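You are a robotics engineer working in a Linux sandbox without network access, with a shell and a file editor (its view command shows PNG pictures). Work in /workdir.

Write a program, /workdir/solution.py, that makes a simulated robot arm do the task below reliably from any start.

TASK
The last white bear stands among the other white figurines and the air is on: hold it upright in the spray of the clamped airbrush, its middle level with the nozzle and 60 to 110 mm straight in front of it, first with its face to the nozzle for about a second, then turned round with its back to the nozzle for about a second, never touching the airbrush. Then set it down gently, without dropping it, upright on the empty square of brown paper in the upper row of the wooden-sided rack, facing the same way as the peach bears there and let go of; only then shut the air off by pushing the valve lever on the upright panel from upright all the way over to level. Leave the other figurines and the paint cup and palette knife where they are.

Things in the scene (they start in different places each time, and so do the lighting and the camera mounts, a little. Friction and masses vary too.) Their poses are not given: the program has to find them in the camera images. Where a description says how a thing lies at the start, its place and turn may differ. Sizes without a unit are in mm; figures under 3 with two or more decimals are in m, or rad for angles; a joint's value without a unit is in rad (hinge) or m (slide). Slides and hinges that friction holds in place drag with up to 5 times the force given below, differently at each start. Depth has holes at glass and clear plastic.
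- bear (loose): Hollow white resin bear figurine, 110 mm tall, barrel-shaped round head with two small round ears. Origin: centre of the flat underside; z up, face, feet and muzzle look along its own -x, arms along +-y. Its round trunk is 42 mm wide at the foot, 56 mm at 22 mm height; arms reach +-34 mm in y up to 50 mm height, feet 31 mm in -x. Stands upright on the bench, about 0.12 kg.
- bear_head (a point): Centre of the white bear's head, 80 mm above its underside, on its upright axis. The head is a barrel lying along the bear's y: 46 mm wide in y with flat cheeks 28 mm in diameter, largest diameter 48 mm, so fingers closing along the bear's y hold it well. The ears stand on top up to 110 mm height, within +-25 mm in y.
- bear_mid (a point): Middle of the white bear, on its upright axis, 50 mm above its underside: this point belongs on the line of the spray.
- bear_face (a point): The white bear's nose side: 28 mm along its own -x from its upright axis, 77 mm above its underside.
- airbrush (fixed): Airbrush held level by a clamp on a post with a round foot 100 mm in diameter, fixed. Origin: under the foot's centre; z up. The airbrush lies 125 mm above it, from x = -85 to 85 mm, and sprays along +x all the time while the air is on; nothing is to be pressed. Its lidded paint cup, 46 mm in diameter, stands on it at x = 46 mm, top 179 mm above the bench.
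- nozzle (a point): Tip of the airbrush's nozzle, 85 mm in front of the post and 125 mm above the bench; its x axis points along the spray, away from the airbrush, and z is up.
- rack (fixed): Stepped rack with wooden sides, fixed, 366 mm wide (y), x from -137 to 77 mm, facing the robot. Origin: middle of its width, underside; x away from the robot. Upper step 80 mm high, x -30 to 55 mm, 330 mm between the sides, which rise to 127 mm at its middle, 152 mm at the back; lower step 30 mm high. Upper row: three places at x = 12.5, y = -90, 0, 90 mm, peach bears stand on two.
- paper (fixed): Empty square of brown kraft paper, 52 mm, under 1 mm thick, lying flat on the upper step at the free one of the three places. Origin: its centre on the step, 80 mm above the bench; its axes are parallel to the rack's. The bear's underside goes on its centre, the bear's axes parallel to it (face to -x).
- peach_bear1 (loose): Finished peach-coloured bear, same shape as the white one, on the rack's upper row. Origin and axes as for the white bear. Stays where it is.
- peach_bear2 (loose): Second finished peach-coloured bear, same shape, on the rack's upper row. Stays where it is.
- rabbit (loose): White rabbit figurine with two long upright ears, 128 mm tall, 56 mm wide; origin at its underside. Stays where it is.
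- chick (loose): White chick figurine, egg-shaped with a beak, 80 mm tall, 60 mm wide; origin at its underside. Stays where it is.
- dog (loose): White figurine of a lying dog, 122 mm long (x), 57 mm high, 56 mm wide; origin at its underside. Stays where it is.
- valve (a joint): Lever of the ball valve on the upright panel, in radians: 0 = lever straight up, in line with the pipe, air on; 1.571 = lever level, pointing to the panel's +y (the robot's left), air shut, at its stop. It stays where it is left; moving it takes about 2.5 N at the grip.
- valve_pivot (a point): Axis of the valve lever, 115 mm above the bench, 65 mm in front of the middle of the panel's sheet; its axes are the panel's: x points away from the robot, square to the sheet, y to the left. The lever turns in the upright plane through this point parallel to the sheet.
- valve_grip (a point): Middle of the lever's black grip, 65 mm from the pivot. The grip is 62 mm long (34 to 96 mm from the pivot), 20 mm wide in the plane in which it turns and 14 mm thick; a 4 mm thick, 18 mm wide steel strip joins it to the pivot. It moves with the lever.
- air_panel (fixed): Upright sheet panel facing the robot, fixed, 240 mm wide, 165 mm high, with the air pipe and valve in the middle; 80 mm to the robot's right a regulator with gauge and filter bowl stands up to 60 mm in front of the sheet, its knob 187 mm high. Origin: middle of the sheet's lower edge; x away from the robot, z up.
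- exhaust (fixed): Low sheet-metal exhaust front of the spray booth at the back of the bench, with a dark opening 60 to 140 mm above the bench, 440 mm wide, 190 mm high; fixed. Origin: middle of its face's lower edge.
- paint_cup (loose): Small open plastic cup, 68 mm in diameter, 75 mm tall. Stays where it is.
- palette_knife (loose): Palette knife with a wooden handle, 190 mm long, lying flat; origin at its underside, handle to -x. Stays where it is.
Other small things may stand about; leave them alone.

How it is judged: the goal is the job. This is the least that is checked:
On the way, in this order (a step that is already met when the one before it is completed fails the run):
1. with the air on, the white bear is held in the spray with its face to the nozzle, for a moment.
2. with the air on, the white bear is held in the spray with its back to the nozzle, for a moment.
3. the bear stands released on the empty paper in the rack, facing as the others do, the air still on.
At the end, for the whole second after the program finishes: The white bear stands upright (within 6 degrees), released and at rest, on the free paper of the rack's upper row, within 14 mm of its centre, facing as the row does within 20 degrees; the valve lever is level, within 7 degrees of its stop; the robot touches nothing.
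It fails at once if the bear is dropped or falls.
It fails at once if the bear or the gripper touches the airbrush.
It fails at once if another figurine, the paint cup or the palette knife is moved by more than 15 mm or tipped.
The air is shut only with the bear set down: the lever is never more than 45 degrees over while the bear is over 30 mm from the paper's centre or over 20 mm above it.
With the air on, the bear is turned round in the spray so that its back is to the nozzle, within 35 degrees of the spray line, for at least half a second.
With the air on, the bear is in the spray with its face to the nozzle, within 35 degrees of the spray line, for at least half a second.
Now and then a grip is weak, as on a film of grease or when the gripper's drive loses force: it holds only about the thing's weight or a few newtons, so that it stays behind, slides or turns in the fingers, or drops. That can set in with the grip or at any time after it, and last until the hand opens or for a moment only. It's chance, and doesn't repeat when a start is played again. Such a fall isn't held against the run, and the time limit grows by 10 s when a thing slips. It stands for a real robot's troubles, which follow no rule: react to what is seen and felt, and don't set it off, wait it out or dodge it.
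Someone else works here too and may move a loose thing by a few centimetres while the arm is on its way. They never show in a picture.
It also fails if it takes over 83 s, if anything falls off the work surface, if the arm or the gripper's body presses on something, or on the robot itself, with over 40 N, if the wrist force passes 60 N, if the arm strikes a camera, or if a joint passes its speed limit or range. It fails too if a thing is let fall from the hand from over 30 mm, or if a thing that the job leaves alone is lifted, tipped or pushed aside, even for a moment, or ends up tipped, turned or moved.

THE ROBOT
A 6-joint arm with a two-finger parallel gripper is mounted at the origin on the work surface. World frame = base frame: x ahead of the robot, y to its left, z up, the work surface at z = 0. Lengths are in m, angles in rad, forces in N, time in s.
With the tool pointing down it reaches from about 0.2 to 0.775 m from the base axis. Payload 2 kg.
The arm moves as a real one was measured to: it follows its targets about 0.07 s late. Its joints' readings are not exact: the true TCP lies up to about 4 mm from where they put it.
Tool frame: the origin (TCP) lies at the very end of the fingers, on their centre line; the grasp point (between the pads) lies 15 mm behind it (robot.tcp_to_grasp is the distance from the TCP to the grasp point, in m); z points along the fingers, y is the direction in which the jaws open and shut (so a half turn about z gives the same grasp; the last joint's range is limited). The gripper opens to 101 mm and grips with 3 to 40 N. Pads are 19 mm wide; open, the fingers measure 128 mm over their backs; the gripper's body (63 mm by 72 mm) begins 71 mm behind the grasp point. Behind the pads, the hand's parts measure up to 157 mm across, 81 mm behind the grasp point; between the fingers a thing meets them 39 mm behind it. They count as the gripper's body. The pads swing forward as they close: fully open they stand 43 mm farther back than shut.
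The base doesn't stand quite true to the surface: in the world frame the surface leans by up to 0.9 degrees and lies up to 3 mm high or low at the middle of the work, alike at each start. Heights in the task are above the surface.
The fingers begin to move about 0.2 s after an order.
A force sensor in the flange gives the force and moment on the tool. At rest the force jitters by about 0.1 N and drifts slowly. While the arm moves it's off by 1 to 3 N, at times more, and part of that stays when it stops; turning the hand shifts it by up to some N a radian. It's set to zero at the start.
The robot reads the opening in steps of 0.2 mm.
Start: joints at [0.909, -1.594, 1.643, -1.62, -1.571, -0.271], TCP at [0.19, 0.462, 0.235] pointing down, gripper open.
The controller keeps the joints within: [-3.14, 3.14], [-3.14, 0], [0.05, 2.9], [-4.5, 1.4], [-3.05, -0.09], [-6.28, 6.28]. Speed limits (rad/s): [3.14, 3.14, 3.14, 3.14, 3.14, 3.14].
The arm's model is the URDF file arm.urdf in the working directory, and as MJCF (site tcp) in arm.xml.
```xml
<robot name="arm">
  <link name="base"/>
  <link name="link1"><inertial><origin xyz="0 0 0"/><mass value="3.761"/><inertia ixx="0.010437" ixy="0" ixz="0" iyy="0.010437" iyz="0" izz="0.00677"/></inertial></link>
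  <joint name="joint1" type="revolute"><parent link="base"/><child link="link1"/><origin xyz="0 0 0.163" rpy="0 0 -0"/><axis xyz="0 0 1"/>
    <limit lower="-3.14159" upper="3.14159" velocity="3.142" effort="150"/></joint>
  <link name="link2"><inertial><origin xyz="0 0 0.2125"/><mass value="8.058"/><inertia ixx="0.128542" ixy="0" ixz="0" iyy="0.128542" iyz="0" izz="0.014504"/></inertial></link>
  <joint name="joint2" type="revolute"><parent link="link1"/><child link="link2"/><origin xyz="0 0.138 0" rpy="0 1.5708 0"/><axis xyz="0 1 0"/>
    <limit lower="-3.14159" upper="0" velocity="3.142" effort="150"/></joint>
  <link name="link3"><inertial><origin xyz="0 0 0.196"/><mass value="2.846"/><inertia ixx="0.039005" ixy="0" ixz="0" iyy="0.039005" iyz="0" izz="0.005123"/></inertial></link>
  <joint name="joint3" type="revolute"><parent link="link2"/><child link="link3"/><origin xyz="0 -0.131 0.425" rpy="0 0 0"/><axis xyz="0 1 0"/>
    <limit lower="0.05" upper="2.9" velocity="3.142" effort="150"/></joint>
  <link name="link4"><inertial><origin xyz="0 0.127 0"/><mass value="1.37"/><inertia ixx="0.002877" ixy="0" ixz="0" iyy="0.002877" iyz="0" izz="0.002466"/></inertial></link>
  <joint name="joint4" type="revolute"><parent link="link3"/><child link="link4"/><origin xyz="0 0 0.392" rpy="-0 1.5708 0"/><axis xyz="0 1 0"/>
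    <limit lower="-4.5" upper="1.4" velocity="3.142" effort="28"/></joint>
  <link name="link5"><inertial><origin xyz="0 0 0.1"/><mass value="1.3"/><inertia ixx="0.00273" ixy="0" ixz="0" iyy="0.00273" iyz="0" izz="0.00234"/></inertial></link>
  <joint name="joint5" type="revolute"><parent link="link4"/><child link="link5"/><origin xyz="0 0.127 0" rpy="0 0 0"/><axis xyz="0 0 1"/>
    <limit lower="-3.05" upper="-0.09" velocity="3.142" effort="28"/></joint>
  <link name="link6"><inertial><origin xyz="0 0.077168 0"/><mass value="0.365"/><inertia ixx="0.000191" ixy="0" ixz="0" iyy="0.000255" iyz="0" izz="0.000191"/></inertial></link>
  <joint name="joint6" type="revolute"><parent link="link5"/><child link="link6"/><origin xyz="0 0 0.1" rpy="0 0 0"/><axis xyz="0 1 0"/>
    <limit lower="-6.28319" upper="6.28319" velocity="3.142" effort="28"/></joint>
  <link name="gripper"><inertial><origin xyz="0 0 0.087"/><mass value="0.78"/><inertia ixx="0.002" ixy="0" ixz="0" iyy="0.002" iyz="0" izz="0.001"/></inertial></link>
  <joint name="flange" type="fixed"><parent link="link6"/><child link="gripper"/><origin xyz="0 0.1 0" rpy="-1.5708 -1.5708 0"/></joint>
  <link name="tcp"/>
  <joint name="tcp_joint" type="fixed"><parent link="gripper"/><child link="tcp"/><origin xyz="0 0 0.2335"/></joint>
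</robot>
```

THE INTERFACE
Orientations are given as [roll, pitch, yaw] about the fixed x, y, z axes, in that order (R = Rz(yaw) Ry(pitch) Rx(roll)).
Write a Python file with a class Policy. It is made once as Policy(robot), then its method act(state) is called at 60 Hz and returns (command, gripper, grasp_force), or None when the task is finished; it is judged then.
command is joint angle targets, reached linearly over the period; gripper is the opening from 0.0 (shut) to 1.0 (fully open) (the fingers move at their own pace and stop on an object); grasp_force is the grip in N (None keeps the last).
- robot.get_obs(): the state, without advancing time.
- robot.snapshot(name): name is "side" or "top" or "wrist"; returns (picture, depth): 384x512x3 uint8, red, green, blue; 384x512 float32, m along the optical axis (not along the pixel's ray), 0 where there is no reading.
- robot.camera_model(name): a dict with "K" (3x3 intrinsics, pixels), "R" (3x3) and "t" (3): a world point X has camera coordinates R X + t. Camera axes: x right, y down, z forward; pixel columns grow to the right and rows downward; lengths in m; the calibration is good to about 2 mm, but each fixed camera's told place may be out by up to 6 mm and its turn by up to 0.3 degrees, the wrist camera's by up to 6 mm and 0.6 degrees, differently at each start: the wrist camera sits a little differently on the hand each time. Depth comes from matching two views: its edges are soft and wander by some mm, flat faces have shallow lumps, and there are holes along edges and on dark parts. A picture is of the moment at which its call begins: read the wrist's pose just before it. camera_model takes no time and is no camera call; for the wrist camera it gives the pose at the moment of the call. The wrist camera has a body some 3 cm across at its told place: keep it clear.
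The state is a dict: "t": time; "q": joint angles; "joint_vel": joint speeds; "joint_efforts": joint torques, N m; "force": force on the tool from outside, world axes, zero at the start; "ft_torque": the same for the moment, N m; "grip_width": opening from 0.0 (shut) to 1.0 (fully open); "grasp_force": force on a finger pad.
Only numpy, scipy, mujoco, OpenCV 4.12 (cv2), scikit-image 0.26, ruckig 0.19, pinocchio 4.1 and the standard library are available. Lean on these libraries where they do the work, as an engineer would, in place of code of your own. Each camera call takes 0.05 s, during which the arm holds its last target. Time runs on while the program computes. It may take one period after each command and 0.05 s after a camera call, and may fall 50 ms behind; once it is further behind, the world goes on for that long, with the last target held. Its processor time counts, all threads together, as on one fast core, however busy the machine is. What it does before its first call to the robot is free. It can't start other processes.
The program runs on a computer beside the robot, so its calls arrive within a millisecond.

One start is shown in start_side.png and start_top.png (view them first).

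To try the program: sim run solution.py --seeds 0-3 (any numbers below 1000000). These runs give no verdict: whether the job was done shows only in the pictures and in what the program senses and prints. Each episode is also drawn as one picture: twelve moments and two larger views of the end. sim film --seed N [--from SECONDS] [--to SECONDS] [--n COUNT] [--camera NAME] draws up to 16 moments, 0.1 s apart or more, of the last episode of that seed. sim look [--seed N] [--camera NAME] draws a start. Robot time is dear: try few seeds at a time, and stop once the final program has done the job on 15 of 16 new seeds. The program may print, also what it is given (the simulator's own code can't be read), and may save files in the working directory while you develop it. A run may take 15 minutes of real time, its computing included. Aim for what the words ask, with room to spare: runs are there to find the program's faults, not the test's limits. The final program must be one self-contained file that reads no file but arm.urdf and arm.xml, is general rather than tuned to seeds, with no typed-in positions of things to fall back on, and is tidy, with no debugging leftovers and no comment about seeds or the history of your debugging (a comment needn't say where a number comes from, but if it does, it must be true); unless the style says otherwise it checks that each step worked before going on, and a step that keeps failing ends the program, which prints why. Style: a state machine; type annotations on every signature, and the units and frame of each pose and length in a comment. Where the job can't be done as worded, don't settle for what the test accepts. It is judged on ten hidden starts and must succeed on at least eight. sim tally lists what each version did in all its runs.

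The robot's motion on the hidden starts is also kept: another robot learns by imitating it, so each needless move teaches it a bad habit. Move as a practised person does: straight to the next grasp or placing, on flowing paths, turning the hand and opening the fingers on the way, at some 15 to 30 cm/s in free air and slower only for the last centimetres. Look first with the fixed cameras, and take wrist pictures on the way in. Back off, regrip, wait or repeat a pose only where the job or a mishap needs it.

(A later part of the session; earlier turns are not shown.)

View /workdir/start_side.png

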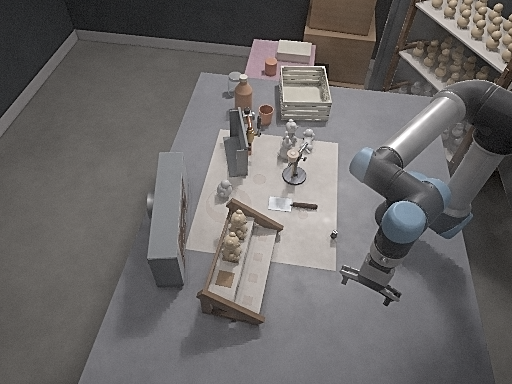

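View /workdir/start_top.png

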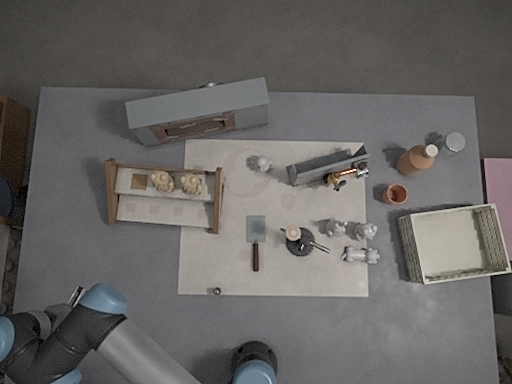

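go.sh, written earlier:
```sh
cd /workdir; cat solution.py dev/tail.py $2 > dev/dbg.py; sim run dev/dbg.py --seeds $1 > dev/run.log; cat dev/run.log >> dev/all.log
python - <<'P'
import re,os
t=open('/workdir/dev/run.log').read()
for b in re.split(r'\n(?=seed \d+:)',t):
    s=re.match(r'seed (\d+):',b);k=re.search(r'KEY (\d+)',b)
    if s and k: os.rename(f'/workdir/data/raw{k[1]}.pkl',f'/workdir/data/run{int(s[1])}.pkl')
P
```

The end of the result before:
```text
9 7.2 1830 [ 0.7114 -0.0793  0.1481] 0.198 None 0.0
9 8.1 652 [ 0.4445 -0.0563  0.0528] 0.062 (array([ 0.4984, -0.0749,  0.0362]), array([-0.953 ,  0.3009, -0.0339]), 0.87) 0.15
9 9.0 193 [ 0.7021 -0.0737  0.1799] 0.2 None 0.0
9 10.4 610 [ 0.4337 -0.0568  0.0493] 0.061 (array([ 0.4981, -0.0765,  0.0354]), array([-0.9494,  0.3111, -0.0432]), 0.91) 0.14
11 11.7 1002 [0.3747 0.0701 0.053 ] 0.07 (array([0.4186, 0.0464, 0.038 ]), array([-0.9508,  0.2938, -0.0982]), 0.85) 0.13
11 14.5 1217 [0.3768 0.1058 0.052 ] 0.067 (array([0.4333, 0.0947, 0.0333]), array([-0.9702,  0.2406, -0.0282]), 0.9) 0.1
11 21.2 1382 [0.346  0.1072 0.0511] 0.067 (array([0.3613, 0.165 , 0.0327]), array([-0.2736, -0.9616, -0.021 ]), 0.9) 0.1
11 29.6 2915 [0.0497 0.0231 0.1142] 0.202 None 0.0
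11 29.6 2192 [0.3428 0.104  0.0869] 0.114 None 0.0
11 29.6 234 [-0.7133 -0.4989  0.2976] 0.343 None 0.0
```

```bash
cd /workdir; cat >> dev/drop.py <<'E'
PLANS.update({838966:('SET_DOWN',.65,'drop'),355326:('CARRY',1.2,'weak'),667463:('SPRAY_BACK',2.4,'drop'),702826:('SPRAY_FACE',.7,'drop')})
E
bash dev/go.sh 1,5,6,10 dev/drop.py; grep -v -e 'match False' -e route dev/run.log | awk '!(/match True/ && p){print} {p=/match True/}'
```

```text
seed 1: ran (22.04 s, 0.11 s of it while the program computed)
  peaks (forces smoothed over 0.04 s; joint_speed as a share of its limit): {'wrist_N': 15.31, 'joint_speed': 0.57}
  printed:
    0.0 SURVEY w 100.9 f 0.0 held None
    0.28 REACH w 100.9 f 0.0 held None
        measure_airbrush [ 417.6 -188.7    7.8   48.6    0. ] guess [ 420.  -190.     0.    50.3    0. ]
        match True [ 531.5 -274.6    8.6   39.1    0. ] 705 0.94
    3.16 DESCEND w 84.9 f 0.0 held None
        match True [ 531.5 -272.3    9.    35.7    0. ] 670 0.97
    4.69 CLOSE w 65.0 f 0.0 held None
        match True [ 531.8 -272.9    9.4   36.     0.6] 974 0.98
    5.12 SPRAY_FACE w 45.4 f 31.5 held [ 9.8 -0.4 59.2]
        match True [531.6 -64.3  84.6  49.5   0.7] 940 0.97
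    7.42 SPRAY_BACK w 45.4 f 31.1 held [ 9.8 -0.4 59.2]
        match True [ 529.4  -60.7   82.7 -129.9    0.6] 955 0.97
    10.69 CARRY w 45.4 f 31.1 held [ 9.8 -0.4 59.2]
        measure_paper [527.9 462.2  82.   -1.7   0. ] guess [531.2 471.6  80.   -1.7   0. ]
    13.06 SET_DOWN w 45.4 f 31.0 held [ 9.8 -0.4 59.2]
        match True [527.8 461.3 149.   -1.9   0.6] 956 0.97
    INJECT ('SET_DOWN', 0.65, 'drop') 13.725
    13.9 s: the grip is weak.
        match True [526.  461.2  84.2  -0.7   2.9] 902 0.98
    14.12 RELEASE w 45.6 f 19.4 held None
        match True [527.5 462.1  84.3   0.1   0. ] 887 0.96
    14.93 REACH_LEVER w 65.0 f 0.0 held None
        measure_panel [ 649.9 -289.2    8.1  -16.     0. ] guess [ 656.  -286.     7.8  -13.8    0. ]
    17.76 PUSH_LEVER w -0.0 f 0.0 held None
        measure_lever 1.5767750358673505 guess [ 649.9 -289.2    8.1  -16.     0. ]
    Done: the bear is sprayed and racked, and the air is off.
    20.69 DONE w -0.0 f 0.0 held None
    KEY 838966
seed 5: ran (21.23 s, 0.17 s of it while the program computed)
  peaks (forces smoothed over 0.04 s; joint_speed as a share of its limit): {'wrist_N': 12.54, 'joint_speed': 0.54}
  printed:
    0.0 SURVEY w 100.9 f 0.0 held None
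    0.22 REACH w 100.9 f 0.0 held None
        measure_airbrush [ 388.6 -102.2    6.1   68.     0. ] guess [ 392. -106.    0.   71.    0.]
        match True [ 490.5 -251.2    7.5   -1.3    0. ] 936 0.96
    3.03 DESCEND w 65.0 f 0.0 held None
        match True [ 491.9 -250.4    8.1   -2.5    0. ] 875 0.97
    4.17 CLOSE w 65.0 f 0.0 held None
        match True [ 492.5 -251.     8.4   -2.     0.7] 852 0.98
    4.6 SPRAY_FACE w 45.4 f 31.0 held [-0.3 -0.4 60. ]
        match True [455.3  54.   80.1  67.4   0.4] 832 0.98
    7.22 SPRAY_BACK w 45.4 f 30.6 held [-0.3 -0.4 60. ]
        match True [ 451.5   55.5   81.1 -110.4    0.6] 841 0.98
    10.25 CARRY w 45.4 f 30.7 held [-0.3 -0.4 60. ]
    INJECT ('CARRY', 1.2, 'weak') 11.4667
    11.5 s: the grip is weak.
        measure_paper [556.7 398.8  82.1  -5.2   0. ] guess [560.5 402.5  80.   -5.2   0. ]
    11.88 SET_DOWN w 46.3 f 4.4 held [-0.3 -0.4 60. ]
        match True [556.6 398.  181.4  -5.2   0.6] 845 0.98
    13.43 RELEASE w 46.3 f 4.4 held None
        match True [556.  398.7  83.9  -6.1   0. ] 810 0.98
    14.23 REACH_LEVER w 65.0 f 0.0 held None
        measure_panel [ 630.5 -287.5    6.9   -3.5    0. ] guess [ 636.  -294.     6.1   -3.4    0. ]
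    16.88 PUSH_LEVER w -0.0 f 0.0 held None
        measure_lever 1.5636287202265362 guess [ 630.5 -287.5    6.9   -3.5    0. ]
    Done: the bear is sprayed and racked, and the air is off.
    19.77 DONE w -0.0 f 0.0 held None
    KEY 355326
seed 6: ran (25.27 s, 0.11 s of it while the program computed)
  peaks (forces smoothed over 0.04 s; joint_speed as a share of its limit): {'wrist_N': 16.15, 'joint_speed': 0.52}
  printed:
    0.0 SURVEY w 100.9 f 0.0 held None
    0.28 REACH w 100.9 f 0.0 held None
        measure_airbrush [ 452.1 -121.6    7.4   54.3    0. ] guess [ 456.  -126.     0.    53.8    0. ]
        match True [ 510.6 -308.8   10.     3.3    0. ] 521 0.97
    3.31 DESCEND w 69.3 f 0.0 held None
        match True [ 511.7 -307.8    9.5    3.7    0. ] 824 0.98
    4.51 CLOSE w 65.0 f 0.0 held None
        match True [ 512.1 -308.8    9.7    3.8    1. ] 828 0.98
    4.94 SPRAY_FACE w 45.4 f 31.3 held [-9.7 -0.8 59.5]
    INJECT ('SPRAY_FACE', 0.7, 'drop') 5.6583
    5.9 s: the grip is weak.
    5.88 PARK w 46.7 f 0.0 held [-9.7 -0.8 59.5]
    6.1 s: the bear slipped out of the fingers.
    6.12 FIND_BEAR w 36.6 f 0.0 held None
        match True [ 554.7 -215.3    9.2    3.1    0. ] 920 0.97
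    6.78 DESCEND w 64.7 f 0.0 held None
        match True [ 555.2 -216.3    8.8    3.6    0. ] 712 0.98
    8.21 CLOSE w 65.0 f 0.0 held None
        match True [ 555.5 -216.7    8.8    3.3    0.7] 996 0.98
    8.64 SPRAY_FACE w 45.4 f 31.1 held [-19.1  -0.3  57.9]
        match True [554.7  14.3  83.8  54.3   0.9] 974 0.99
    11.44 SPRAY_BACK w 45.4 f 30.7 held [-19.1  -0.3  57.9]
        match True [ 550.3   16.6   82.3 -124.7    0.8] 973 0.98
    14.79 CARRY w 45.4 f 30.7 held [-19.1  -0.3  57.9]
        measure_paper [505.7 267.8  83.8  -1.7   0. ] guess [509.8 271.7  80.   -1.7   0. ]
    16.26 SET_DOWN w 45.4 f 30.7 held [-19.1  -0.3  57.9]
        match True [506.  266.7 150.9  -1.7   1.1] 964 0.98
    17.74 RELEASE w 45.4 f 32.0 held None
        match True [506.  267.8  84.9  -1.4   0. ] 953 0.98
    18.54 REACH_LEVER w 65.0 f 0.0 held None
        measure_panel [ 659.9 -329.1    8.9   -0.3    0. ] guess [ 664.  -338.     7.4    0.     0. ]
    20.91 PUSH_LEVER w -0.0 f 0.0 held None
        measure_lever 1.5750395750858943 guess [ 659.9 -329.1    8.9   -0.3    0. ]
    Done: the bear is sprayed and racked, and the air is off.
    23.93 DONE w -0.0 f 0.0 held None
    KEY 702826
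seed 10: ran (38.13 s, 0.22 s of it while the program computed)
  peaks (forces smoothed over 0.04 s; joint_speed as a share of its limit): {'wrist_N': 15.23, 'joint_speed': 0.69}
  printed:
    0.0 SURVEY w 100.9 f 0.0 held None
    0.32 REACH w 100.9 f 0.0 held None
        measure_airbrush [ 398.8 -182.5    7.9   54.     0. ] guess [ 400.  -186.     0.    55.5    0. ]
        match True [ 523.  -249.5    8.5   -8.7    0. ] 811 0.97
    3.23 DESCEND w 72.0 f 0.0 held None
        match True [ 524.4 -248.5    8.6   -9.9    0. ] 856 0.97
    4.37 CLOSE w 65.0 f 0.0 held None
        match True [ 524.8 -249.8    8.7   -9.8    1. ] 841 0.97
    4.8 SPRAY_FACE w 45.4 f 30.8 held [-0.5 -1.2 60. ]
        match True [501.3 -47.6  84.6  54.4   0.8] 831 0.98
    7.05 SPRAY_BACK w 45.4 f 30.3 held [-0.5 -1.2 60. ]
        match True [ 497.7  -44.2   82.8 -123.8    1. ] 823 0.98
    INJECT ('SPRAY_BACK', 2.4, 'drop') 9.4667
        match True [ 497.9  -44.7   82.9 -125.8    0.7] 828 0.97
    9.7 s: the grip is weak.
    9.68 PARK w 46.7 f 0.0 held [-0.5 -1.2 60. ]
    9.83 SET_DOWN w 49.4 f 0.0 held [-0.5 -1.2 60. ]
    9.9 s: the bear slipped out of the fingers.
    9.93 FIND_BEAR w 36.6 f 0.0 held None
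        match True [480.8   6.5  34.5 -48.7  91.6] 815 0.86
    12.4 DESCEND w 65.0 f 0.0 held None
        match True [479.2   6.   33.7 -46.2  92.2] 831 0.97
    15.22 CLOSE w 65.0 f 0.0 held None
        match True [480.4   4.9  33.8 -45.1  92.7] 805 0.99
    15.63 PARK w 48.1 f 29.0 held [-66.3  -1.5  27.4]
    18.0 SET_DOWN w 47.8 f 29.7 held [-66.3  -1.5  27.4]
        match True [ 435.2   64.8   74.9 -119.8    1.1] 852 0.99
    19.7 RELEASE w 47.8 f 30.0 held None
        match True [ 435.8   66.1    5.5 -120.     0. ] 952 0.98
    20.12 FIND_BEAR w 65.0 f 0.0 held None
        match True [ 434.8   65.8    5.5 -120.9    0. ] 981 0.98
    20.97 DESCEND w 65.0 f 0.0 held None
        match True [ 435.3   67.4    5.3 -121.2    0. ] 773 0.98
    24.35 CLOSE w 65.0 f 0.0 held None
        match True [ 435.5   66.9    5.5 -120.7    0.5] 754 0.98
    24.78 SPRAY_BACK w 45.4 f 29.9 held [ 0.5 -0.3 59.9]
        match True [ 497.9  -42.8   81.6 -126.     0.6] 991 0.98
    26.68 CARRY w 45.4 f 29.4 held [ 0.5 -0.3 59.9]
        measure_paper [530.  266.7  84.5   3.4   0. ] guess [533.9 268.9  80.    3.4   0. ]
    29.27 SET_DOWN w 45.4 f 29.5 held [ 0.5 -0.3 59.9]
        match True [529.9 267.5 151.4   3.5   0.7] 985 0.98
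    30.78 RELEASE w 45.4 f 30.5 held None
        match True [530.  267.2  84.6   2.5   0. ] 985 0.98
    31.58 REACH_LEVER w 65.0 f 0.0 held None
        measure_panel [ 685.3 -225.2    7.7    8.5    0. ] guess [ 688.  -226.     7.9    8.6    0. ]
    33.75 PUSH_LEVER w -0.0 f 0.0 held None
        measure_lever 1.5736331875299137 guess [ 685.3 -225.2    7.7    8.5    0. ]
    Done: the bear is sprayed and racked, and the air is off.
    36.72 DONE w -0.0 f 0.0 held None
    KEY 667463
seed 1 drawn, picture: /workdir/pics/film_51_1.png
seed 5 drawn, picture: /workdir/pics/film_51_5.png
seed 6 drawn, picture: /workdir/pics/film_51_6.png
seed 10 drawn, picture: /workdir/pics/film_51_10.png
4 run
```

```bash
cd /workdir; sed -n 1,480p solution.py
```

```bash
cd /workdir; sed -n 481,960p solution.py
```

```bash
cd /workdir; sed -n '961,$p' solution.py; awk 'length>120{print FNR": "length}' solution.py
```

```text
"""Spray the white bear front and back, stand it in the rack, then shut the air off.

Conventions
  Lengths are in m, angles in rad, forces in N, times in s.
  World frame: the robot's base, x ahead, y to the left, z up.
  Frame: 4x4 matrix that takes a thing's own coordinates to the world's, unless said otherwise.
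  Pose: [x, y, z, yaw, pitch] of the TCP in the world frame; at pitch 0 the fingers point down.
"""
from __future__ import annotations

from collections import deque
from collections.abc import Callable, Generator, Iterable
from enum import Enum, auto
from typing import Any

import cv2
import mujoco
import numpy as np
from scipy import ndimage
from scipy.spatial.transform import Rotation

Array = np.ndarray
Leg = tuple[Array, float]                        # pose to go to, speed in m/s
Block = tuple[float, float, float, float, float]  # x from, x to, y from, y to, top; own frame, m

DT = 1 / 60  # control period, s

# Hand (tool frame, m).
STROKE = 0.101                                    # widest opening
OPENING = 0.065                                   # opening that passes over the bear's head
FINGER_HALF = 0.0125                              # half the thickness of the shut fingers, along y
FINGER_MARK = np.array([0.0095, 0.0, -0.0498])    # midway between the open fingertips' camera-side edges
CAMERA = np.array([0.100, -0.022, -0.174])        # middle of the wrist camera
WRIST_RADIUS = 0.065                              # of the wrist joints' housings
SHOULDER = np.array([0, 0, 0.163])                # world frame
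GRIP_FORCE = 30.0                                 # N
REACH = 0.775                                     # from the base axis, fingers down

# Bear (bear frame, m).
BEAR_TOP = 0.110
BEAR_MID = np.array([0, 0, 0.050])
BEAR_HEAD = np.array([0, 0, 0.080])
BEAR_RADIUS = 0.034
GRASP_DEPTH = 0.020                               # the TCP lies this far past the head's centre when the pads are on the cheeks
HOVER = 0.085                                     # height over the grasp from which the hand comes straight down
HELD_WIDTHS = (0.038, 0.056)                      # openings that mean the head is between the pads
BEAR_OUTLINE = np.array([[0, 0, 0], [0, 0, BEAR_TOP]])
STANDING = [0, 1, 2, 5]                           # ways a standing bear can move: x, y, z, yaw
LOOSE = [0, 1, 2, 3, 4, 5]                        # held or fallen, it can also tilt

# Airbrush (airbrush frame, m).
NOZZLE = np.array([0.085, 0.0, 0.125])
LID = np.array([0.046, 0.0, 0.175])               # middle of the paint cup's lid
AIRBRUSH_OUTLINE = np.array([[-0.07, 0, 0.13], *(LID + [[0.023, 0, 0], [0, 0.023, 0], [0, -0.023, 0]])])
SPRAY_RANGES = (0.085, 0.080, 0.090, 0.075, 0.095, 0.070, 0.100)  # nozzle to bear, preferred first
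SPRAY_TIME = 1.0                                  # s

# Rack (rack frame, m).
PLACES = [np.array([0.0125, y, 0.080]) for y in (-0.09, 0.0, 0.09)]
PAPER_SIDE = 0.052
PAPER_OUTLINE = np.array([[x, y, 0] for x in (-0.026, 0.026) for y in (-0.026, 0.026)])
RACK_CLEARANCE = 0.130                            # height over the paper at which the bear clears its neighbours

# Valve (panel frame, m).
PIVOT = np.array([-0.065, 0.0, 0.115])
LEVER_LENGTH = 0.096
LEVER_HALF = 0.010                                # half the grip's width
PUSH_RADIUS = 0.072                               # from the pivot to where the fingertip pushes
LEVER_GAP = 0.018                                 # between fingertip and grip before the push

# Motion.
TRAVEL, NEAR, CREEP = 0.28, 0.11, 0.015           # m/s: free air, beside a thing, feeling for contact
TURN_RATE = 1.7                                   # rad/s
MIDDLE_YAW = 2.2                                  # yaws within a half turn of this keep the last joint in range
BLEND_TIME = 0.45                                 # s over which corners and speed changes are rounded
LIFT = 0.035                                      # m the bear rises before it travels
MAX_TRIES = 5

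SPARE = 0.030                                     # m of sideways room that routes try to keep
HEADROOM = 0.022                                  # m that routes keep above things

# The fixed things as seen from above; later blocks cover earlier ones.
RACK_BLOCKS: list[Block] = [
    (-0.125, -0.030, -0.165, 0.165, 0.030), (-0.030, 0.060, -0.165, 0.165, 0.080),
    *[(x0, x1, y, y + 0.018, top) for y in (-0.183, 0.165) for x0, x1, top in
      ((-0.137, -0.080, 0.070), (-0.080, -0.030, 0.098), (-0.030, 0.025, 0.127), (0.025, 0.077, 0.150))]]
AIRBRUSH_BLOCKS: list[Block] = [
    (-0.085, 0.085, -0.007, 0.007, 0.132), (-0.014, 0.014, -0.014, 0.014, 0.136),
    (0.025, 0.067, -0.020, 0.020, 0.179)]
PANEL_BLOCKS: list[Block] = [
    (-0.008, 0.010, -0.120, 0.120, 0.165), (-0.040, 0.0, -0.080, 0.010, 0.168),
    (-0.058, 0.0, -0.100, -0.062, 0.180), (-0.072, -0.040, -0.010, 0.010, 0.170),
    (-0.072, -0.058, -0.010, 0.010, 0.211)]


class State(Enum):
    SURVEY = auto()
    REACH = auto()
    DESCEND = auto()
    CLOSE = auto()
    SPRAY_FACE = auto()
    SPRAY_BACK = auto()
    CARRY = auto()
    SET_DOWN = auto()
    RELEASE = auto()
    REACH_LEVER = auto()
    PUSH_LEVER = auto()
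    PARK = auto()       # only after a mishap
    FIND_BEAR = auto()  # only after a mishap
    DONE = auto()


Steps = Generator[None, None, Any]  # yields once per control period


class GiveUp(Exception):
    """A step cannot be done; the message says why."""


class BearLost(Exception):
    """The bear is no longer between the fingers."""


class WeakGrip(Exception):
    """The pads have lost force, or the bear has moved between them."""


# ---------------------------------------------------------------- geometry

def wrap(angle: float) -> float:
    """The same angle within -pi..pi."""
    return (angle + np.pi) % (2 * np.pi) - np.pi


def frame(origin: Iterable[float], yaw: float = 0.0) -> Array:
    """Upright frame at origin (m), turned by yaw."""
    c, s = np.cos(yaw), np.sin(yaw)
    x, y, z = origin
    return np.array([[c, -s, 0, x], [s, c, 0, y], [0, 0, 1, z], [0, 0, 0, 1.0]])


def yaw_of(thing: Array) -> float:
    """Heading of a frame, read from its y axis so that pitch does not disturb it."""
    return float(np.arctan2(-thing[0, 1], thing[1, 1]))


def tilt_of(thing: Array) -> float:
    """Angle between a frame's z axis and the vertical."""
    return float(np.arccos(np.clip(thing[2, 2], -1, 1)))


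def is_upright(thing: Array) -> bool:
    """Whether a frame stands rather than lies."""
    return tilt_of(thing) < 0.3


def to_world(thing: Array, points: Array) -> Array:
    """Points (m) from a thing's frame to the world's."""
    return points @ thing[:3, :3].T + thing[:3, 3]


def to_local(thing: Array, points: Array) -> Array:
    """Points (m) from the world frame to a thing's."""
    return (points - thing[:3, 3]) @ thing[:3, :3]


def within(points: Array, low: Iterable[float], high: Iterable[float]) -> Array:
    """Mask of the points in a box with the given corners (m, in the points' frame)."""
    return np.all((points > low) & (points < high), axis=-1)


def thinned(points: Array, count: int) -> Array:
    """An even sample of at most count points."""
    return points[::len(points) // count + 1]


def tool_at(pose: Array) -> Array:
    """Tool frame of a pose."""
    tool = frame(pose[:3])
    tool[:3, :3] = Rotation.from_euler("xyz", [np.pi, pose[4], pose[3]]).as_matrix()
    return tool


def pose_of(tool: Array, near_yaw: float) -> Array:
    """Pose of a tool frame, with the yaw that lies nearest near_yaw."""
    yaw = near_yaw + wrap(yaw_of(tool) + np.pi - near_yaw)
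    return np.r_[tool[:3, 3], yaw, -np.arcsin(np.clip(tool[2, 0], -1, 1))]


def raised(pose: Array, height: float) -> Array:
    """The pose moved up by height (m)."""
    return pose + [0, 0, height, 0, 0]


# ---------------------------------------------------------------- arm

class Arm:
    """Kinematics of the arm."""

    def __init__(self) -> None:
        self.model = mujoco.MjModel.from_xml_path("arm.xml")
        self.data = mujoco.MjData(self.model)

    def tool(self, q: Array) -> Array:
        """Tool frame at joint angles q."""
        self.data.qpos[:] = q
        mujoco.mj_kinematics(self.model, self.data)
        tool = frame(self.data.site("tcp").xpos)
        tool[:3, :3] = self.data.site("tcp").xmat.reshape(3, 3)
        return tool

    def joints(self, pose: Array, q: Array) -> Array:
        """Joint angles near q that reach the pose."""
        turn = tool_at(pose)[:3, :3]
        jacobian = np.zeros((6, 6))
        for _ in range(2):
            tool = self.tool(q)
            mujoco.mj_comPos(self.model, self.data)
            mujoco.mj_jacSite(self.model, self.data, jacobian[:3], jacobian[3:], 0)
            error = np.r_[pose[:3] - tool[:3, 3], Rotation.from_matrix(turn @ tool[:3, :3].T).as_rotvec()]
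            q = q + np.linalg.solve(jacobian.T @ jacobian + 1e-5 * np.eye(6), jacobian.T @ error)
        return q

    def wrist_at(self, start: Array, goal: Array, q: Array) -> Array | None:
        """Centres (world, m) of the wrist's housings after moving from pose start at joints q to pose goal, if it can."""
        for pose in np.linspace(start, goal, 7):
            q = self.joints(pose, q)
        low, high = self.model.jnt_range.T
        if np.linalg.norm(self.tool(q)[:3, 3] - goal[:3]) > 0.001 or np.any((q < low + 0.25) | (q > high - 0.25)):
            return None
        return self.data.xpos[4:7].copy()


class Motion:
    """Flowing motion: a lead pose runs along straight legs and the command is its smoothed trail."""

    def __init__(self, pose: Array) -> None:
        self.weights = np.hanning(round(BLEND_TIME / DT) + 2)[1:-1]
        self.weights /= self.weights.sum()
        self.stop_at(pose)

    def stop_at(self, pose: Array) -> None:
        """Drop what is left of the path and hold the pose."""
        self.legs: deque[Leg] = deque()
        self.lead = pose.copy()
        self.command = pose.copy()
        self.trail = np.tile(pose, (len(self.weights), 1))

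    def follow(self, legs: Iterable[Leg]) -> None:
        """Replace what is left of the path."""
        self.legs = deque(legs)

    def step(self) -> Array:
        """Advance by one period and return the pose to command."""
        time = DT
        while self.legs and time > 0:
            goal, speed = self.legs[0]
            gap = goal - self.lead
            turn = abs(gap[3]) * (1 + self.lead[4] ** 2) + 1.6 * abs(gap[4])  # a slanted hand works the joints harder
            needed = max(np.linalg.norm(gap[:3]) / speed, turn / TURN_RATE)
            self.lead = self.legs.popleft()[0] if needed <= time else self.lead + gap * time / needed
            time -= needed
        self.trail = np.vstack([self.trail[1:], self.lead])
        self.command = self.weights @ self.trail
        return self.command

    def arrived(self, slack: float = 0.0005) -> bool:
        """Whether the command is within slack (m; ten times as much in rad) of the path's end."""
        return not self.legs and np.abs((self.command - self.lead) * [1, 1, 1, 0.1, 0.1]).max() < slack


# ---------------------------------------------------------------- pictures

class View:
    """One colour and depth picture, with its camera's place in the world frame."""

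    def __init__(self, robot: Any, name: str, shift: Array | float = 0.0) -> None:
        """shift (world frame, m) corrects the camera's told place."""
        model = robot.camera_model(name)
        self.rgb, self.depth = robot.snapshot(name)
        self.K, self.R = np.asarray(model["K"]), np.asarray(model["R"])
        self.origin = -self.R.T @ model["t"] + shift

    def cloud(self, stride: int, max_step: float) -> tuple[Array, Array]:
        """World points (m) and their colours, leaving out edges where depth jumps over max_step (m)."""
        step = cv2.morphologyEx(self.depth, cv2.MORPH_GRADIENT, np.ones((3, 3), np.uint8))
        good = (self.depth > 0) & (step < max_step)
        rows, cols = (stride * index for index in np.nonzero(good[::stride, ::stride]))
        rays = np.column_stack([cols, rows, np.ones(len(rows))]) @ (np.linalg.inv(self.K).T @ self.R)
        return rays * self.depth[rows, cols, None] + self.origin, self.rgb[rows, cols]

    def pixels(self, points: Array) -> Array:
        """Column and row at which world points (m) appear."""
        image = (points - self.origin) @ self.R.T @ self.K.T
        return image[..., :2] / image[..., 2:]


def wrist_camera_error(view: View, tool: Array) -> Array:
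    """Shift (tool frame, m) that puts the open fingertips in a wrist picture where they really are."""
    points = to_local(tool, view.cloud(1, 0.004)[0])
    marks = []
    for side in (1, -1):
        finger = points[within(points * [1, side, 1], (-0.02, 0.035, -0.07), (0.03, 0.075, -0.02))]
        if len(finger) < 100:
            raise GiveUp("the wrist camera does not see the fingers")
        face = finger[np.abs(finger[:, 0] - np.percentile(finger[:, 0], 75)) < 0.002]
        end = np.percentile(face[:, 2], 98)
        tip = face[face[:, 2] > end - 0.015]
        marks.append([np.median(tip[:, 0]), np.percentile(tip[:, 1], [5, 95]).mean(), end])
    return FINGER_MARK - np.mean(marks, axis=0)


def bench_cloud(view: View) -> tuple[Array, Array]:
    """A fixed camera's points without the arm, as world x, y and height above the bench (m), and the white ones."""
    # Only the arm stands taller than 0.25 m; it goes, with the blur along its outline.
    points, colours = view.cloud(1, np.inf)
    cols, rows = np.rint(view.pixels(points)).astype(int).T
    arm = np.zeros(view.depth.shape, np.uint8)
    arm[rows, cols] = points[:, 2] > 0.25
    keep = (cv2.dilate(arm, np.ones((15, 15), np.uint8))[rows, cols] == 0) & (points[:, 2] > -0.03)
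    points, colours = points[keep], colours[keep]

    flat = points[::7][points[::7, 2] < 0.03]
    design = np.column_stack([flat[:, :2], np.ones(len(flat))])
    plane = np.array([0, 0, np.median(flat[:, 2])])
    for band in (0.015, 0.008, 0.005):
        on = np.abs(design @ plane - flat[:, 2]) < band
        plane = np.linalg.lstsq(design[on], flat[on, 2], rcond=None)[0]
    points[:, 2] -= points[:, :2] @ plane[:2] + plane[2]
    return points, points[is_white(colours) & (points[:, 2] > 0.015)]


def is_white(colours: Array) -> Array:
    """Mask of the colours that have next to no hue."""
    return np.ptp(colours, axis=-1) < 0.2 * colours.max(axis=-1)


class HeightMap:
    """Heights above the bench (m) on a world grid, from the top camera; rows run along x, columns along y."""

    CELL = 0.004                       # m
    CORNER = np.array([0.10, -0.75])   # world x, y of cell 0, 0
    SHAPE = (200, 375)
    LEVELS = 0.02 + 0.01 * np.arange(23)  # heights (m) at which sideways room is worked out

    def __init__(self, view: View, points: Array) -> None:
        """points: the view's world x, y and height above the bench (m)."""
        self.height = np.zeros(self.SHAPE, np.float32)
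        self.insert(points)
        self.height = ndimage.grey_closing(self.height, size=3)
        self.grid = np.stack(np.indices(self.SHAPE), axis=-1) * self.CELL + self.CORNER  # world x, y
        self.room = np.empty(0)

        # Things too flat for depth, such as the knife's blade, show as sharp edges in the picture.
        grey = cv2.GaussianBlur(cv2.cvtColor(view.rgb, cv2.COLOR_RGB2GRAY), (3, 3), 0)
        edges = cv2.dilate(cv2.Canny(grey, 45, 75), np.ones((2, 2), np.uint8))
        pixels = view.pixels(np.dstack([self.grid, np.zeros(self.SHAPE)])).astype(np.float32)
        self.marks = cv2.remap(edges, pixels, None, cv2.INTER_NEAREST) > 0

    def cells(self, points: Array) -> Array:
        """Row and column of world points (m)."""
        return np.rint((points[..., :2] - self.CORNER) / self.CELL).astype(int)

    def insert(self, points: Array) -> None:
        """Raise the map to points given as world x, y and height above the bench (m)."""
        points = points[within(self.cells(points), (-1, -1), self.SHAPE)]
        np.maximum.at(self.height, tuple(self.cells(points).T), points[:, 2].astype(np.float32))

    @staticmethod
    def draw(blocks: list[Block], thing: Array, grid: Array) -> Array:
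        """Heights (m) of a thing's blocks over a grid of world x, y."""
        x, y = np.moveaxis((grid - thing[:2, 3]) @ thing[:2, :2], -1, 0)
        height = np.zeros(x.shape, np.float32)
        for x0, x1, y0, y1, top in blocks:
            height[(x >= x0) & (x <= x1) & (y >= y0) & (y <= y1)] = top
        return height

    def locate(self, name: str, blocks: list[Block], yaw_span: float) -> Array:
        """Frame at which the blocks match the map best, turned by at most yaw_span either way."""
        border = 0.024  # m of the surroundings that count in the match
        extent = np.array(blocks)
        outline = [(extent[:, 0].min() - border, extent[:, 1].max() + border,
                    extent[:, 2].min() - border, extent[:, 3].max() + border, 1.0)]
        reach = np.abs(outline[0][:4]).reshape(2, 2).max(axis=1)

        def match(height: Array, cell: float, yaws: Array) -> tuple[float, float, Array]:
            half = int(np.hypot(*reach) / cell) + 1
            grid = (np.stack(np.indices((2 * half + 1,) * 2), axis=-1) - half) * cell
            padded = np.pad(height, half)
            best = (np.inf, 0.0, np.zeros(2))
            for yaw in yaws:
                model = cv2.GaussianBlur(self.draw(blocks, frame((0, 0, 0), yaw), grid), (0, 0), 0.004 / cell)
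                mask = self.draw(outline, frame((0, 0, 0), yaw), grid)
                cost = (cv2.matchTemplate(padded ** 2, mask, cv2.TM_CCORR)
                        - 2 * cv2.matchTemplate(padded, model * mask, cv2.TM_CCORR)) / (model ** 2 * mask).sum() + 1
                low, _, (col, row), _ = cv2.minMaxLoc(cost)
                if low < best[0]:
                    best = (low, yaw, np.array([row, col]) * cell)
            return best

        smooth = cv2.GaussianBlur(self.height, (0, 0), 1.0)
        _, yaw, spot = match(smooth[::2, ::2], 2 * self.CELL, np.arange(-yaw_span, yaw_span, 0.15))
        start = np.maximum((spot - np.hypot(*reach)) / self.CELL - 4, 0).astype(int)
        end = ((spot + np.hypot(*reach)) / self.CELL + 5).astype(int)
        misfit, yaw, spot = match(smooth[start[0]:end[0], start[1]:end[1]], self.CELL,
                                  yaw + np.linspace(-0.09, 0.09, 7))
        if misfit > 0.55:
            raise GiveUp(f"the {name} is not in the top picture")
        return frame((*(self.CORNER + start * self.CELL + spot), 0), yaw)

    def clear(self, foot: Array, level: float) -> None:
        """Take out a bear, and the blur round it, that stands at a world point and level (m above the bench)."""
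        away, above = np.linalg.norm(self.grid - foot[:2], axis=-1), self.height - level
        bear = (away < 0.042) & (above < BEAR_TOP + 0.012) | (away < 0.056) & (above < 0.04)
        self.height[bear] = np.minimum(self.height[bear], level)
        self.marks[away < 0.056] = False

    def refresh(self, things: list[tuple[list[Block], Array, float]]) -> None:
        """Work out, for each level and cell, the distance (m) to the nearest thing that reaches that level.

        The cameras blur thin parts away, so known things are added as their blocks, frame and a margin (m).
        """
        height = self.height.copy()
        for blocks, thing, margin in things:
            grown = [(x0 - margin, x1 + margin, y0 - margin, y1 + margin, top) for x0, x1, y0, y1, top in blocks]
            row, col = self.cells(thing[:3, 3])
            near = np.s_[max(row - 60, 0):row + 60, max(col - 60, 0):col + 60]
            height[near] = np.maximum(height[near], self.draw(grown, thing, self.grid[near]))
        self.room = np.stack([cv2.distanceTransform((height < level).view(np.uint8), cv2.DIST_L2, 5)
                              for level in self.LEVELS]) * self.CELL

    def room_at(self, points: Array) -> Array:
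        """Sideways room (m) round points given as world x, y and height above the bench (m)."""
        level = np.clip(((points[..., 2] - self.LEVELS[0]) / 0.01).astype(int), 0, len(self.LEVELS) - 1)
        cells = self.cells(points)
        return self.room[level, cells[..., 0].clip(0, self.SHAPE[0] - 1), cells[..., 1].clip(0, self.SHAPE[1] - 1)]

    def free_spots(self, near: Array) -> Array:
        """World x, y (m) of bare bench with room to stand the bear, the closest to a world point first."""
        bare = ndimage.distance_transform_edt(cv2.blur(self.height, (3, 3)) < 0.011) * self.CELL > 0.055
        bare &= ndimage.distance_transform_edt(~self.marks) * self.CELL > 0.03
        radius = np.linalg.norm(self.grid, axis=-1)
        spots = self.grid[::3, ::3][(bare & (radius > 0.35) & (radius < REACH - 0.1))[::3, ::3]]
        return spots[np.argsort(np.linalg.norm(spots - near[:2], axis=1))]

    def newcomers(self, points: Array) -> list[Array]:
        """Masks of the sizeable clusters, largest first, of points (world x, y, height; m) that the map lacks."""
        new = (points[:, 2] > 0.025) & (self.room_at(points - [0, 0, 0.005]) > 0.01)
        cells = tuple(np.clip(self.cells(points), 0, np.array(self.SHAPE) - 1).T)
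        taken = np.zeros(self.SHAPE, bool)
        taken[cells[0][new], cells[1][new]] = True
        labels = ndimage.label(ndimage.binary_dilation(taken))[0][cells]
        sizes = np.bincount(labels[new], minlength=1)
        return [new & (labels == label) for label in np.argsort(-sizes)[:3] if sizes[label] > 120]

    def peaks(self) -> Array:
        """World x, y (m) of the summits that are about as tall as the bear and within the arm's reach."""
        smooth = cv2.GaussianBlur(self.height, (0, 0), 1.5)
        summit = (smooth == ndimage.maximum_filter(smooth, 9)) & (smooth > 0.075) & (smooth < 0.125)
        return self.grid[summit & (np.linalg.norm(self.grid, axis=-1) < REACH)]


class BearShape:
    """The bear's surface as a distance field, and its fit to point clouds."""

    # Ellipsoids in the bear frame, mirrored in y: centre and radii (mm), fitted to wrist-camera scans.
    PARTS = [((0, 0, 20), (27.5, 27.5, 37.8)),     # trunk
             ((0, 2.8, 80), (23.7, 24.3, 23.2)),   # head
             ((0, 14.9, 98.6), (10.5, 10.1, 10.6)),  # ears
             ((-20.2, 0, 75), (9.2, 8.1, 7.2)),    # muzzle
             ((-8, 24.7, 30), (12.5, 10.5, 19)),   # arms
             ((-20.3, 14, 9.3), (10.2, 9.9, 13.4)),  # feet
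             ((27, 0, 15), (6.3, 7.5, 10))]        # tail
    CELL = 0.0015                                  # m
    CORNER = np.array([-0.060, -0.060, -0.024])    # bear frame, m
    SHAPE = (81, 81, 110)

    def __init__(self) -> None:
        grid = 1000 * (np.stack(np.indices(self.SHAPE), axis=-1) * self.CELL + self.CORNER) + 1e-3  # mm
        grid[..., 1] = np.abs(grid[..., 1])
```

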